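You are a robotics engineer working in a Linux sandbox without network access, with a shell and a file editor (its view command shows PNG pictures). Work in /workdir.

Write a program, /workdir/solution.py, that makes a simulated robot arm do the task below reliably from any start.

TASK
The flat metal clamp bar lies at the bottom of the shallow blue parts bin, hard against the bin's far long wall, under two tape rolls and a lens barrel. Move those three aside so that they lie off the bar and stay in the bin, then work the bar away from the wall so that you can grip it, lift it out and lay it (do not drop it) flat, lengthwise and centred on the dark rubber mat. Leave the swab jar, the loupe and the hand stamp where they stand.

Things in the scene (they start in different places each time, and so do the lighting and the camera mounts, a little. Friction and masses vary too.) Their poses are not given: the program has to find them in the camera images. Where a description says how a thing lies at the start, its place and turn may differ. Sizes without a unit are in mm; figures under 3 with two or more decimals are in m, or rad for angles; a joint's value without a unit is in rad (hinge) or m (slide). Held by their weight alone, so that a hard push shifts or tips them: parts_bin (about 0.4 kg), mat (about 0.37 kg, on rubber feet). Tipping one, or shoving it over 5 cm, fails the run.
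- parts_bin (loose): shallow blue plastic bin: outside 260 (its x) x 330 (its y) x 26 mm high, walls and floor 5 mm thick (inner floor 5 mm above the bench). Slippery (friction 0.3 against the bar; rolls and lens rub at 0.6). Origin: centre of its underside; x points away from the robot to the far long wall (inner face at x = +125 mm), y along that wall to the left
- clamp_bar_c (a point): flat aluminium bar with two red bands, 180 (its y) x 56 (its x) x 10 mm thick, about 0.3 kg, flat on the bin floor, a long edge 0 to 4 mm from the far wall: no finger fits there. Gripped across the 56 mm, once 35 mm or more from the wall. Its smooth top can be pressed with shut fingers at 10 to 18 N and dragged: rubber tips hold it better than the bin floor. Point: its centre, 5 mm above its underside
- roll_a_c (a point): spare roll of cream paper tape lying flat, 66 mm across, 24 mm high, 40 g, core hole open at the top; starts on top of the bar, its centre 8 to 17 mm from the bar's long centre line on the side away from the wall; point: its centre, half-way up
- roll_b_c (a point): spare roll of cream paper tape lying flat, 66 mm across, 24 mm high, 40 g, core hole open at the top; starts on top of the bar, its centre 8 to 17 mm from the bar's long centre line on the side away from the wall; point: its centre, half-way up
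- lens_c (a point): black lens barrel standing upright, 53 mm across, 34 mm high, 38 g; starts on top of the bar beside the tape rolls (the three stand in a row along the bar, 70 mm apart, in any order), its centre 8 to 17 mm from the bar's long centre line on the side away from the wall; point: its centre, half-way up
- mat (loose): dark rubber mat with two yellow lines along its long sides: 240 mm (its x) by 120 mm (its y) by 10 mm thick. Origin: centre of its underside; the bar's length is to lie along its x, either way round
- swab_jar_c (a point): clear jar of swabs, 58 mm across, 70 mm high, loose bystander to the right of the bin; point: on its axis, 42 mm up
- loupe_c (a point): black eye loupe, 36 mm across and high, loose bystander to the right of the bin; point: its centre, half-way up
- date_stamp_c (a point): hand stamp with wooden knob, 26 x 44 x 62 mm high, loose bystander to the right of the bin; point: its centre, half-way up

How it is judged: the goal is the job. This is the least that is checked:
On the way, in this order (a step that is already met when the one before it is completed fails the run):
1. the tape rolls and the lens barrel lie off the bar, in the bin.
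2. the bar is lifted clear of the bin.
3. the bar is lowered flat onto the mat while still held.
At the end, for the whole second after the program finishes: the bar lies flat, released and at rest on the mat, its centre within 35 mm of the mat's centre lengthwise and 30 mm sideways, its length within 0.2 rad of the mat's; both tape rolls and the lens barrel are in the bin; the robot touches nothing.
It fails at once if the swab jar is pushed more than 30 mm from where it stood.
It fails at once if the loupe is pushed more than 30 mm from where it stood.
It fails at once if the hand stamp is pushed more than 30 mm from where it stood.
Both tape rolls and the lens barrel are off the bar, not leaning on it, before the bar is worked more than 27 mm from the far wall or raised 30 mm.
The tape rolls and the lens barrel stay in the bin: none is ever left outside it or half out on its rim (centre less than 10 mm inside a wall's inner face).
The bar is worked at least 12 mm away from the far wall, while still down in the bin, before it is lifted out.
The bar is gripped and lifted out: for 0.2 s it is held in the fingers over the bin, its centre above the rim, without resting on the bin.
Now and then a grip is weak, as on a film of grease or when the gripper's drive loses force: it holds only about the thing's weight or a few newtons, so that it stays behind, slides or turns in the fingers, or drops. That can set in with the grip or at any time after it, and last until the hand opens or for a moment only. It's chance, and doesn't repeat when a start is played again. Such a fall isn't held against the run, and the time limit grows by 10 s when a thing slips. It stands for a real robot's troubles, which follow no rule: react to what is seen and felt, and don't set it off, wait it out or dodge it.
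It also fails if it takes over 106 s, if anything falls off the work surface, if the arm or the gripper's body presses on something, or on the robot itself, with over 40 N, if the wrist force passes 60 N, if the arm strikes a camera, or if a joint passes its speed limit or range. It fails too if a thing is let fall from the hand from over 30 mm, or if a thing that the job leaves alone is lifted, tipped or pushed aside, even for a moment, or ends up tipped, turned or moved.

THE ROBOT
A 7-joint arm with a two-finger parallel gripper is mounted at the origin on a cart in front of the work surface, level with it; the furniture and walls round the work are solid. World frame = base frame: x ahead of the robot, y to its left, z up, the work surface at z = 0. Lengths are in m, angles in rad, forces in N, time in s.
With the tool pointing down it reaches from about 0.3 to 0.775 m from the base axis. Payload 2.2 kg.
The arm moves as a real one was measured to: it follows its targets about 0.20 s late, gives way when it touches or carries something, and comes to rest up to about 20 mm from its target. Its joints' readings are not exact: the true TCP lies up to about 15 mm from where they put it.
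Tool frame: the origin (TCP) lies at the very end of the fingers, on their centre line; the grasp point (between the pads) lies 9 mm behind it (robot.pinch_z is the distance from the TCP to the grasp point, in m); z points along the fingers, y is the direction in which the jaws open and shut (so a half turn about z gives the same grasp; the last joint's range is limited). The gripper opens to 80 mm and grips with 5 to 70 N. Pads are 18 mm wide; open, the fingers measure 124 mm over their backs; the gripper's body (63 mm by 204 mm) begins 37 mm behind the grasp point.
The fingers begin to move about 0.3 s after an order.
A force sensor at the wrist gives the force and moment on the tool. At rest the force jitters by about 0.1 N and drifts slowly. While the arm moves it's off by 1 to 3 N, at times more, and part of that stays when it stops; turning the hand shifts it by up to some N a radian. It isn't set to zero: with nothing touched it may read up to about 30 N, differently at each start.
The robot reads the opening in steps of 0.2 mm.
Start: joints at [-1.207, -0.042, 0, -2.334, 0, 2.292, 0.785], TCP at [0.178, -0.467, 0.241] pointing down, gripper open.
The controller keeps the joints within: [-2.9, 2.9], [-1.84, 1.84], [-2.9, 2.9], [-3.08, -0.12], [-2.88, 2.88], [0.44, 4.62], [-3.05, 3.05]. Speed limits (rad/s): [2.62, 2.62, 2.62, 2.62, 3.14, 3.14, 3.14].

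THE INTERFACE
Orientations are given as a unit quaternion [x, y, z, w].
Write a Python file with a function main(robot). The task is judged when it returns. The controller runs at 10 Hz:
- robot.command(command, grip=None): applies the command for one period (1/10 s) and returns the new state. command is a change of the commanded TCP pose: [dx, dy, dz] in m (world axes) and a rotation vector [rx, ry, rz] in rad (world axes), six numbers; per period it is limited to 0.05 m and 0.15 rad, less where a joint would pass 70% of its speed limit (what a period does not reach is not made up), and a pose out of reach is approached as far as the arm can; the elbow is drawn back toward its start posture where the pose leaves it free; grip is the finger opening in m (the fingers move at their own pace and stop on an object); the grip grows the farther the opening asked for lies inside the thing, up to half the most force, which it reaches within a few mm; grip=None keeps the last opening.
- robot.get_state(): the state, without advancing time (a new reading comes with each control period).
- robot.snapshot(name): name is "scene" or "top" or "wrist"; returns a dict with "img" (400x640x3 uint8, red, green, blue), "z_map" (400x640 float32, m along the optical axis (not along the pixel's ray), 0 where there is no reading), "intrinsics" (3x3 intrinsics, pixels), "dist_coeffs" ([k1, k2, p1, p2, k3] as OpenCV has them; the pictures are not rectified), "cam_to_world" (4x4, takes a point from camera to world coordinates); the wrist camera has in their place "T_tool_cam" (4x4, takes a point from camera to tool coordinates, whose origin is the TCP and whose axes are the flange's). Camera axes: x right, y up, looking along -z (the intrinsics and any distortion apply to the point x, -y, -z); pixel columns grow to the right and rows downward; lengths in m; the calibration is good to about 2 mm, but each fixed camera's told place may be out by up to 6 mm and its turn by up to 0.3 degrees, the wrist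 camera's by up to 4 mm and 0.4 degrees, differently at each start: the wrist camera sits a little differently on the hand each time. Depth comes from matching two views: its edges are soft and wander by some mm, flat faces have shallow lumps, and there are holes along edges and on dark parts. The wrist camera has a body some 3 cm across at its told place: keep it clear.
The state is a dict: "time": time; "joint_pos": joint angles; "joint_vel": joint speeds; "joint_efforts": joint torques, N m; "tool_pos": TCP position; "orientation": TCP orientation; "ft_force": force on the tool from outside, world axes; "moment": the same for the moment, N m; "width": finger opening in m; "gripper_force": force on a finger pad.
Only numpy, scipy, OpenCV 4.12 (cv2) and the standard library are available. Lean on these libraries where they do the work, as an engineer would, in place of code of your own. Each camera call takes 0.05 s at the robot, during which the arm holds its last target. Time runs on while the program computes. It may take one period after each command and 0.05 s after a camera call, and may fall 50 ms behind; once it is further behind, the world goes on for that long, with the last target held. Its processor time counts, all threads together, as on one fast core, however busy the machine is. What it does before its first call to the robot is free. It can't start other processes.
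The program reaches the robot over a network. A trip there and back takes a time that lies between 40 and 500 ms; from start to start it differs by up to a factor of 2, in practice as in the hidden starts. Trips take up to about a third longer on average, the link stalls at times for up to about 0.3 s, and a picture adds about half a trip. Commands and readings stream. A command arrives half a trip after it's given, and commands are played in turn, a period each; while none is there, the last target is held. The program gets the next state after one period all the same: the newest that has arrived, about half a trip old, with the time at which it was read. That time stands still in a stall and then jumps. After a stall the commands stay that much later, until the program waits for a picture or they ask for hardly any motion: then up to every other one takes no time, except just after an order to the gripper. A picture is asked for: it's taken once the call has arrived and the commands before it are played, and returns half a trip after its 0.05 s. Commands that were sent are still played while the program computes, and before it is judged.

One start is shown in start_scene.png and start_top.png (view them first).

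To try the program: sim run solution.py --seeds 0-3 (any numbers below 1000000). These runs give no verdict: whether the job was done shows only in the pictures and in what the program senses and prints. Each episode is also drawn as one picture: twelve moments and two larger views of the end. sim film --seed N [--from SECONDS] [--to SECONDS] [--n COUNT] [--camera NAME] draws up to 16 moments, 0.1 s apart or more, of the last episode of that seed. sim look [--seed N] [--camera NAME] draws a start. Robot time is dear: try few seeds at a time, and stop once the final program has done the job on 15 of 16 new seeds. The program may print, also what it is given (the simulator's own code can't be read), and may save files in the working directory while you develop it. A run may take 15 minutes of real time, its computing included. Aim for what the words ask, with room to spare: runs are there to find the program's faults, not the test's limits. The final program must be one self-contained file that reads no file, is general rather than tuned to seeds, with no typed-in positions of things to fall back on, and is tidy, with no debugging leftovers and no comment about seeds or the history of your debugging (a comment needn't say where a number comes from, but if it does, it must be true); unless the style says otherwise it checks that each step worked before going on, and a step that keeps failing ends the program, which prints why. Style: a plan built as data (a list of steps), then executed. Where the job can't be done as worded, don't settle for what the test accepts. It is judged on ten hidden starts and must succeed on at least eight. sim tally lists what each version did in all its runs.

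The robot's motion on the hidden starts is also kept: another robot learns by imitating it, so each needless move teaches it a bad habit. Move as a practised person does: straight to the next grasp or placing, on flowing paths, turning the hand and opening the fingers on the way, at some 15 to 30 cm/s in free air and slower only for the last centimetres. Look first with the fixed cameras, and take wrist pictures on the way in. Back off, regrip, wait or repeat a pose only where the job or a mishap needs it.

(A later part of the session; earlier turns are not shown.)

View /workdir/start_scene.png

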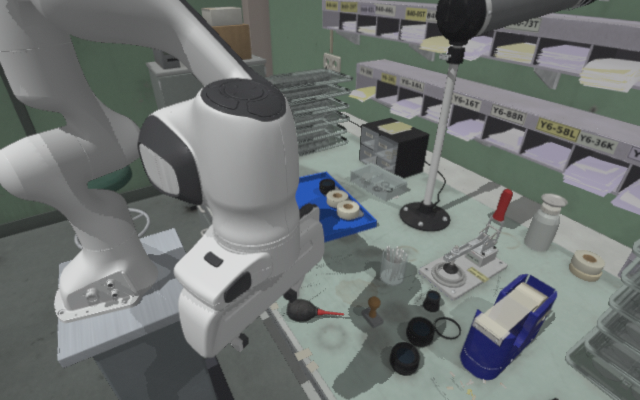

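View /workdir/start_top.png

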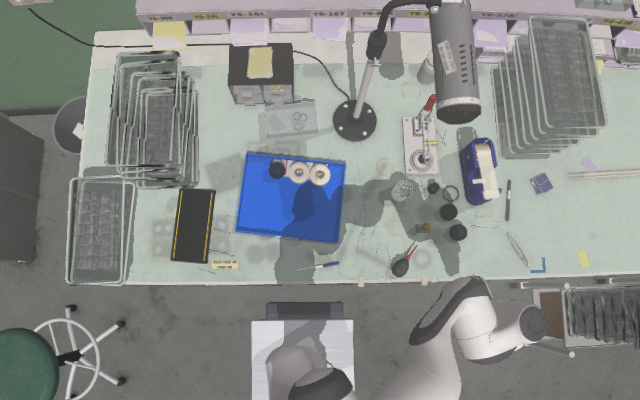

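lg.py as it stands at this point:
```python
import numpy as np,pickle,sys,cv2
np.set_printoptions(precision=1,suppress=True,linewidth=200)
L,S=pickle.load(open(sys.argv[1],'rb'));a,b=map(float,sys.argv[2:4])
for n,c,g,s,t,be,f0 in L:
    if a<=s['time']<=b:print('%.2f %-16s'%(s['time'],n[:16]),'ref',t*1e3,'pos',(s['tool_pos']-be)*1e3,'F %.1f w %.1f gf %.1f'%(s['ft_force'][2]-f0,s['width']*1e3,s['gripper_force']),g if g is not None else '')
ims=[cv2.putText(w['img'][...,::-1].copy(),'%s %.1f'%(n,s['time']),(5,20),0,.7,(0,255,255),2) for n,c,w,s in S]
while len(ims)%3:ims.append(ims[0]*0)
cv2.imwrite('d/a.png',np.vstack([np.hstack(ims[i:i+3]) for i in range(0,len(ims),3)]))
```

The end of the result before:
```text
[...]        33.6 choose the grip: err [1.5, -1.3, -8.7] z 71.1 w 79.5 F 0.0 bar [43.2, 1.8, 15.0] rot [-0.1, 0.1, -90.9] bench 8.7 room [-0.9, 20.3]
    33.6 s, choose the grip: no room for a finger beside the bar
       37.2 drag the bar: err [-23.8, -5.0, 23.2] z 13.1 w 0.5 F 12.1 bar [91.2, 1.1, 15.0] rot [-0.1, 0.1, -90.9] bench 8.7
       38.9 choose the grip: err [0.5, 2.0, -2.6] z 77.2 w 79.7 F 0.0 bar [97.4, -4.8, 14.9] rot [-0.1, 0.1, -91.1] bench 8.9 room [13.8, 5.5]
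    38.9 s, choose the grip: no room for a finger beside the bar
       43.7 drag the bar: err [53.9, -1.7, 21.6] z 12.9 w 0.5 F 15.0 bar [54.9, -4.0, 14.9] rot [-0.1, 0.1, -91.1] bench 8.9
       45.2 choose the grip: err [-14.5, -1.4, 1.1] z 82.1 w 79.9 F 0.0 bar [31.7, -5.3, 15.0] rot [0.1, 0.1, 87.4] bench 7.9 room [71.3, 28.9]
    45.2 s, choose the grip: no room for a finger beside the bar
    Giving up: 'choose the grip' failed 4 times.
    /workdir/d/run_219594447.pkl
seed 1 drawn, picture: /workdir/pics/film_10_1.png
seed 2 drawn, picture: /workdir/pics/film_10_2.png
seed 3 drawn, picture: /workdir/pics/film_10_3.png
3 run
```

```bash
cd /workdir; python - <<'E'
import numpy as np,pickle
np.set_printoptions(precision=1,suppress=True,linewidth=200)
L,S=pickle.load(open('d/run_219594447.pkl','rb'))
c=np.zeros(3);off=None
for n,cm,g,s,t,be,f0 in L:
    c=c+cm[:3]
    if off is None:off=c-t-be
    if 5.5<s['time']<15.2 or 24<s['time']<29:print('%.2f %-11s'%(s['time'],n[:11]),'ref',t[[0,2]]*1e3,'pos',(s['tool_pos']-be)[[0,2]]*1e3,'trim',(c-t-be-off)[[0,2]]*1e3,'F %.1f w %.1f'%(s['ft_force'][2]-f0,s['width']*1e3),g if g is not None else '')
E
python lg.py d/run_219594447.pkl 0 0
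```

View /workdir/d/a.png

```text
5.55 grip item 1 ref [591.3  30. ] pos [592.5  30.5] trim [6.1 0.2] F -0.2 w 78.3 
5.62 grip item 1 ref [591.3  30. ] pos [592.6  30.5] trim [6.1 0.2] F -0.1 w 72.2 
5.74 grip item 1 ref [591.3  30. ] pos [592.6  30.5] trim [6.1 0.2] F 0.3 w 64.5 
5.84 park item 1 ref [591.3  30. ] pos [592.7  30.5] trim [2.9 4.2] F 0.4 w 64.5 
5.92 park item 1 ref [590.4  32.9] pos [592.8  30.5] trim [-5.3 12.6] F 0.3 w 64.5 
6.04 park item 1 ref [586.9  41.4] pos [592.9  30.5] trim [-11.7  10.2] F 0.8 w 64.5 
6.13 park item 1 ref [577.6  47.4] pos [592.9  30.5] trim [-18.    4.2] F 0.0 w 64.5 
6.24 park item 1 ref [561.9  47.3] pos [592.6  31.6] trim [-23.7   3.5] F -0.4 w 64.5 
6.33 park item 1 ref [540.2  46.7] pos [589.5  34.8] trim [-26.6   3.5] F -1.1 w 64.5 
6.42 park item 1 ref [515.1  46. ] pos [582.3  38.6] trim [-26.1   3.3] F -0.4 w 64.5 
6.54 park item 1 ref [490.   45.3] pos [566.4  40.7] trim [-22.1   3.3] F -0.3 w 64.5 
6.63 park item 1 ref [468.6  44.7] pos [548.3  39.9] trim [-13.9   0.3] F -0.1 w 64.5 
6.73 park item 1 ref [453.7  41.9] pos [524.9  38. ] trim [-2.3 -7.8] F -0.3 w 64.5 
6.80 park item 1 ref [446.5  33.2] pos [508.5  36.8] trim [ 3.6 -5.9] F -1.2 w 64.5 
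6.95 park item 1 ref [445.2  26.2] pos [475.9  35.1] trim [ 4.1 -2.4] F -0.6 w 64.5 
7.05 park item 1 ref [445.1  22. ] pos [462.4  32.3] trim [2.6 0.7] F -0.0 w 64.5 
7.14 park item 1 ref [445.1  19.2] pos [455.5  28.3] trim [0.3 4.4] F -1.4 w 64.5 
7.25 park item 1 ref [445.1  19.2] pos [451.6  25.1] trim [-1.   4.2] F -0.5 w 64.5 
7.32 park item 1 ref [445.1  19.2] pos [450.4  23.9] trim [-1.1  3. ] F -0.7 w 64.5 
7.43 park item 1 ref [445.1  19.2] pos [448.9  22.8] trim [-1.3  1.9] F -0.7 w 64.5 
7.53 park item 1 ref [445.1  19.2] pos [447.9  22.2] trim [-1.6  1.6] F -0.7 w 64.5 
7.62 park item 1 ref [445.1  19.2] pos [447.1  21.6] trim [-1.6  1.6] F -0.5 w 64.5 0.08
7.74 park item 1 ref [445.1  19.2] pos [446.4  21.3] trim [-1.6  1.6] F -0.3 w 64.5 
7.83 park item 1 ref [445.1  19.2] pos [446.   21.1] trim [-1.6  1.6] F -0.4 w 64.5 
7.92 park item 1 ref [445.1  19.2] pos [445.8  21. ] trim [-1.6  1.6] F -0.4 w 64.5 
8.04 park item 1 ref [445.1  19.2] pos [445.6  20.9] trim [-1.6  1.6] F -0.3 w 64.5 
8.13 park item 1 ref [445.1  19.2] pos [445.6  21. ] trim [-1.6  1.6] F 0.0 w 70.6 
8.22 look at ite ref [445.1  19.2] pos [445.7  21. ] trim [-3.7  5.6] F -0.1 w 78.1 0.08
8.33 look at ite ref [445.1  22.6] pos [445.6  21. ] trim [-9.  14.8] F -0.1 w 79.7 
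8.44 look at ite ref [445.1  32.6] pos [445.6  21. ] trim [-9.  21.4] F -0.0 w 79.9 
8.54 look at ite ref [445.1  49.3] pos [445.4  21. ] trim [-6. 24.] F -0.4 w 79.9 
8.62 look at ite ref [448.1  68.5] pos [444.9  22.1] trim [ 0.1 16.2] F -0.9 w 79.9 
8.74 look at ite ref [457.2  79.9] pos [445.   30.2] trim [6.8 8.9] F -1.2 w 79.9 
8.84 look at ite ref [473.1  84. ] pos [446.5  44.4] trim [12.8  4. ] F -0.8 w 79.9 
8.95 look at ite ref [494.6  83.2] pos [451.2  63.4] trim [14.3  3.8] F 0.5 w 79.9 
9.05 look at ite ref [517.2  82.4] pos [458.3  78. ] trim [14.8  3.7] F 0.4 w 79.9 
9.10 look at ite ref [539.8  81.6] pos [464.  83.] trim [12.6  3.5] F 0.9 w 79.9 
9.25 look at ite ref [559.8  80.9] pos [488.7  91.6] trim [7.3 3.6] F 0.9 w 79.9 
9.35 look at ite ref [574.1  80.4] pos [509.1  93.8] trim [1.8 3.6] F 0.6 w 79.9 
9.44 look at ite ref [582.7  80.1] pos [528.2  93.7] trim [-3.7  3.6] F 0.6 w 79.9 
9.54 look at ite ref [585.6  80. ] pos [546.8  91.8] trim [-6.   3.2] F 0.8 w 79.9 
9.64 look at ite ref [585.6  80. ] pos [561.   88.8] trim [-4.1  1.2] F 0.1 w 79.9 
9.75 look at ite ref [585.6  80. ] pos [570.5  85.6] trim [-1.6 -0.4] F 0.2 w 79.9 
9.84 look at ite ref [585.6  80. ] pos [574.5  83.4] trim [ 0.7 -0.4] F -0.1 w 79.9 
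9.93 look at ite ref [585.6  80. ] pos [576.5  81.9] trim [ 1.9 -0.4] F 0.3 w 79.9 
10.35 grip item 2 ref [585.6  79.6] pos [584.3  78.6] trim [ 4.8 -3.5] F -0.2 w 79.9 
10.44 grip item 2 ref [585.8  77.1] pos [584.8  78.5] trim [  8.9 -10.3] F -0.3 w 79.9 
10.56 grip item 2 ref [586.5  69.6] pos [585.1  78.3] trim [  8.8 -15.7] F -0.0 w 79.9 
10.65 grip item 2 ref [587.   56.7] pos [585.9  77.5] trim [  8.3 -13.5] F -0.2 w 79.9 
10.75 grip item 2 ref [587.1  45.9] pos [587.3  73.8] trim [ 8.2 -8.2] F 0.2 w 79.9 
10.85 grip item 2 ref [587.1  40.4] pos [587.5  65.5] trim [ 8.1 -6.7] F 0.2 w 79.9 
10.95 grip item 2 ref [587.1  36.5] pos [587.4  54.4] trim [ 8.  -6.8] F -0.5 w 79.9 
11.05 grip item 2 ref [587.1  32.5] pos [587.4  43.9] trim [ 8.  -5.5] F -0.2 w 79.9 
11.08 grip item 2 ref [587.1  30. ] pos [587.5  41. ] trim [ 8. -3.] F -1.0 w 79.9 
11.25 grip item 2 ref [587.1  30. ] pos [588.1  31.6] trim [ 8.  -3.6] F -0.4 w 79.9 
11.34 grip item 2 ref [587.1  30. ] pos [588.6  29. ] trim [ 7.8 -2.6] F -0.3 w 79.9 
11.44 grip item 2 ref [587.1  30. ] pos [589.   27.4] trim [ 7.5 -1.9] F -0.4 w 79.9 
11.55 grip item 2 ref [587.1  30. ] pos [589.4  27. ] trim [ 7.1 -1.4] F -0.2 w 79.9 0.025
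11.65 grip item 2 ref [587.1  30. ] pos [589.8  27.2] trim [ 7.1 -1.4] F -0.1 w 79.9 
11.74 grip item 2 ref [587.1  30. ] pos [590.   27.4] trim [ 7.1 -1.4] F -0.2 w 79.9 
11.86 grip item 2 ref [587.1  30. ] pos [590.1  27.4] trim [ 7.1 -1.4] F -0.3 w 79.9 
11.93 grip item 2 ref [587.1  30. ] pos [590.1  27.4] trim [ 7.1 -1.4] F -0.3 w 79.9 
12.06 grip item 2 ref [587.1  30. ] pos [590.1  27.4] trim [ 7.1 -1.4] F -0.2 w 73.2 
12.13 grip item 2 ref [587.1  30. ] pos [590.1  27.4] trim [ 7.1 -1.4] F -0.1 w 65.9 
12.24 grip item 2 ref [587.1  30. ] pos [590.1  27.4] trim [ 7.1 -1.4] F -0.2 w 64.3 
12.35 park item 2 ref [587.1  30. ] pos [590.1  27.4] trim [3.1 3.4] F -0.0 w 64.3 
12.44 park item 2 ref [586.1  33. ] pos [590.1  27.4] trim [-5.8 12.4] F 0.1 w 64.3 
12.56 park item 2 ref [582.5  41.7] pos [590.1  27.4] trim [-12.2   9.6] F 0.1 w 64.3 
12.62 park item 2 ref [572.9  47.5] pos [590.2  27.5] trim [-18.6   3.6] F 0.2 w 64.3 
12.75 park item 2 ref [556.7  47.3] pos [589.8  29.1] trim [-24.5   3.3] F -1.1 w 64.3 
12.86 park item 2 ref [534.3  46.6] pos [585.4  34.1] trim [-27.1   3.3] F -0.7 w 64.3 
12.95 park item 2 ref [508.7  45.9] pos [577.1  38.4] trim [-26.4   3.1] F 0.0 w 64.3 
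13.05 park item 2 ref [483.4  45.2] pos [562.7  40.4] trim [-21.4   3.1] F -0.0 w 64.3 
13.16 park item 2 ref [462.7  44.6] pos [540.7  39.4] trim [-11.9  -1.4] F -0.5 w 64.3 
13.24 park item 2 ref [449.   40.7] pos [520.8  37.7] trim [-0.9 -9.2] F -0.7 w 64.3 
13.35 park item 2 ref [442.9  30.7] pos [494.4  36. ] trim [ 4.3 -6.3] F 0.5 w 64.3 
13.45 park item 2 ref [442.2  23.4] pos [473.7  34.7] trim [ 4.2 -2.5] F 0.0 w 64.3 
13.53 park item 2 ref [442.2  19.1] pos [461.8  32.6] trim [2.6 0.6] F -0.9 w 64.3 
13.65 park item 2 ref [442.2  16.3] pos [452.3  27.4] trim [0.3 4. ] F 0.2 w 64.3 
13.74 park item 2 ref [442.2  16.3] pos [448.9  24.3] trim [-0.9  3.4] F 0.5 w 64.3 
13.84 park item 2 ref [442.2  16.3] pos [447.3  21.8] trim [-1.1  1.8] F 0.4 w 64.3 
13.95 park item 2 ref [442.2  16.3] pos [446.1  20.4] trim [-1.2  0.9] F 0.4 w 64.3 
14.04 park item 2 ref [442.2  16.3] pos [445.1  19.9] trim [-1.5  0.6] F 0.6 w 64.3 
14.14 park item 2 ref [442.2  16.3] pos [444.2  19.5] trim [-1.9  0.5] F 0.5 w 64.3 
14.25 park item 2 ref [442.2  16.3] pos [443.6  19. ] trim [-2.1  0.2] F 0.4 w 64.3 
14.33 park item 2 ref [442.2  16.3] pos [443.4  18.6] trim [-2.1  0.2] F 0.5 w 64.3 0.08
14.46 park item 2 ref [442.2  16.3] pos [443.   18.1] trim [-2.1  0.2] F 0.4 w 64.3 
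14.54 park item 2 ref [442.2  16.3] pos [442.8  17.9] trim [-2.1  0.2] F 0.3 w 64.3 
14.65 park item 2 ref [442.2  16.3] pos [442.6  17.7] trim [-2.1  0.2] F 0.3 w 64.3 
14.75 park item 2 ref [442.2  16.3] pos [442.6  17.6] trim [-2.1  0.2] F 0.3 w 64.3 
14.86 park item 2 ref [442.2  16.3] pos [442.7  17.7] trim [-2.1  0.2] F 0.8 w 71.3 
14.93 look at ite ref [442.2  16.3] pos [442.7  17.7] trim [-4.   3.9] F 0.8 w 77.6 0.08
14.93 look at ite ref [442.2  19.3] pos [442.7  17.7] trim [-9.9 12.8] F 0.8 w 77.6 
15.15 look at ite ref [442.2  28.4] pos [442.7  17.7] trim [-9.9 18.8] F 0.8 w 79.9 
24.07 drag the ba ref [596.1  76.8] pos [594.2  78.3] trim [ 10.3 -12.2] F -0.2 w 0.5 
24.16 drag the ba ref [598.4  67.5] pos [594.5  78.1] trim [ 10.1 -19. ] F -0.2 w 0.5 
24.27 drag the ba ref [600.4  51.5] pos [596.   76.9] trim [  8.2 -17.7] F 0.4 w 0.5 
24.36 drag the ba ref [600.6  36.7] pos [597.7  73.6] trim [  8.  -11.1] F 0.5 w 0.5 
24.47 drag the ba ref [600.6  28.5] pos [599.1  63.8] trim [ 8.  -7.4] F 0.6 w 0.5 
24.56 drag the ba ref [600.6  24.1] pos [599.7  51.4] trim [ 8.  -7.4] F 0.3 w 0.5 
24.67 drag the ba ref [600.6  19.7] pos [599.8  35.9] trim [ 8.  -6.3] F -0.6 w 0.5 
24.77 drag the ba ref [600.6  16.8] pos [600.1  24.3] trim [ 8.1 -3.9] F -0.8 w 0.5 
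24.88 drag the ba ref [600.6  16.4] pos [600.8  18. ] trim [ 8.1 -6.5] F -0.4 w 0.5 
24.98 drag the ba ref [600.6  13.4] pos [601.7  14.5] trim [ 8.1 -6.5] F -0.8 w 0.5 
25.07 drag the ba ref [600.6  10.4] pos [602.3  13.7] trim [ 7.9 -6.5] F 0.9 w 0.5 
25.18 drag the ba ref [600.6   7.4] pos [602.9  13.6] trim [ 7.5 -6.5] F 5.5 w 0.5 
25.27 drag the ba ref [600.6   4.4] pos [603.   13.6] trim [ 7.  -3.9] F 4.0 w 0.5 
25.38 drag the ba ref [600.6   3.9] pos [603.   13.5] trim [ 6.7 -5.7] F 6.2 w 0.5 
25.48 drag the ba ref [600.6   1.6] pos [603.3  13.5] trim [ 6.5 -5. ] F 7.3 w 0.5 
25.58 drag the ba ref [600.6   0.2] pos [603.4  13.4] trim [ 6.2 -4.9] F 8.1 w 0.5 
25.68 drag the ba ref [600.6  -1.3] pos [603.6  13.4] trim [ 5.8 -4.7] F 9.4 w 0.5 
25.77 drag the ba ref [600.6  -2.5] pos [603.8  13.4] trim [ 5.3 -4.2] F 10.1 w 0.5 
25.88 drag the ba ref [600.6  -3.3] pos [603.9  13.3] trim [ 4.9 -4.3] F 11.0 w 0.5 
25.98 drag the ba ref [600.6  -4.1] pos [604.1  13.3] trim [ 4.4 -4.1] F 11.3 w 0.5 
26.08 drag the ba ref [600.6  -4.7] pos [604.2  13.3] trim [ 1.1 -3.6] F 11.8 w 0.5 
26.15 drag the ba ref [597.3  -4.8] pos [604.3  13.3] trim [-1.5 -3.7] F 12.3 w 0.5 
26.27 drag the ba ref [591.4  -5.1] pos [604.4  13.2] trim [-1.5 -3.7] F 12.7 w 0.5 
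26.38 drag the ba ref [585.4  -5.3] pos [604.3  13.1] trim [-1.5 -3.7] F 18.0 w 0.5 
26.48 drag the ba ref [579.5  -5.6] pos [604.2  13. ] trim [-1.5 -1.5] F 17.0 w 0.5 
26.57 drag the ba ref [573.5  -3.6] pos [604.1  13. ] trim [-1.5 -2.6] F 16.1 w 0.5 
26.68 drag the ba ref [567.6  -2.7] pos [604.   13.1] trim [-1.5 -3.5] F 14.2 w 0.5 
26.77 drag the ba ref [561.6  -2.8] pos [603.5  13.2] trim [-1.5 -4.4] F 13.8 w 0.5 
26.86 drag the ba ref [555.7  -3.8] pos [601.2  13.3] trim [-1.5 -3.8] F 14.1 w 0.5 
26.93 drag the ba ref [549.7  -4.1] pos [597.9  13.2] trim [-1.5 -3.1] F 13.8 w 0.5 
27.07 drag the ba ref [543.8  -3.7] pos [590.5  13.1] trim [-1.5 -3.3] F 14.5 w 0.5 
27.15 drag the ba ref [537.8  -3.4] pos [586.3  13.1] trim [-1.5 -3.2] F 14.5 w 0.5 
27.26 drag the ba ref [531.9  -3.1] pos [580.1  13. ] trim [-1.5 -3.5] F 13.9 w 0.5 
27.35 choose the  ref [525.9  -3.2] pos [574.7  13. ] trim [ 0.5 -1.7] F 14.6 w 0.5 0.08
27.48 choose the  ref [525.9  -0.3] pos [567.   12.9] trim [-7.5  4.6] F 14.0 w 0.5 
27.57 choose the  ref [525.9   8.3] pos [561.1  12.9] trim [-10.2   8.1] F 13.2 w 0.5 
27.68 choose the  ref [525.9  22.7] pos [554.5  12.9] trim [-12.2  11.9] F 11.5 w 0.5 
27.77 choose the  ref [525.9  42.8] pos [547.7  12.8] trim [-11.7  11.1] F 6.9 w 0.5 
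27.88 choose the  ref [527.2  62.6] pos [536.3  13. ] trim [-6.6  3.8] F -0.9 w 8.9 
27.96 choose the  ref [533.9  75.2] pos [529.8  14.8] trim [-2.1 -3.6] F -1.7 w 16.1 
28.07 choose the  ref [545.2  80.3] pos [525.7  25.3] trim [-5.2 -8.4] F -1.6 w 27.0 
28.18 choose the  ref [553.8  80.4] pos [527.9  43.1] trim [-11.5  -8.2] F -0.7 w 37.7 
28.28 choose the  ref [556.6  80. ] pos [532.   59.6] trim [-15.5  -6.2] F 0.8 w 48.7 
28.38 choose the  ref [556.6  80. ] pos [536.5  68.1] trim [-14.2  -3.8] F 1.0 w 57.8 
28.46 choose the  ref [556.6  80. ] pos [539.7  71. ] trim [-11.7  -2.1] F -0.1 w 66.2 
28.88 drag the ba ref [556.6  80.5] pos [543.4  74.9] trim [-9.2  0.3] F -0.5 w 79.9 0.0
28.98 drag the ba ref [556.6  80.5] pos [543.9  75.3] trim [-6.7  1.2] F -0.4 w 79.9 0.0
```

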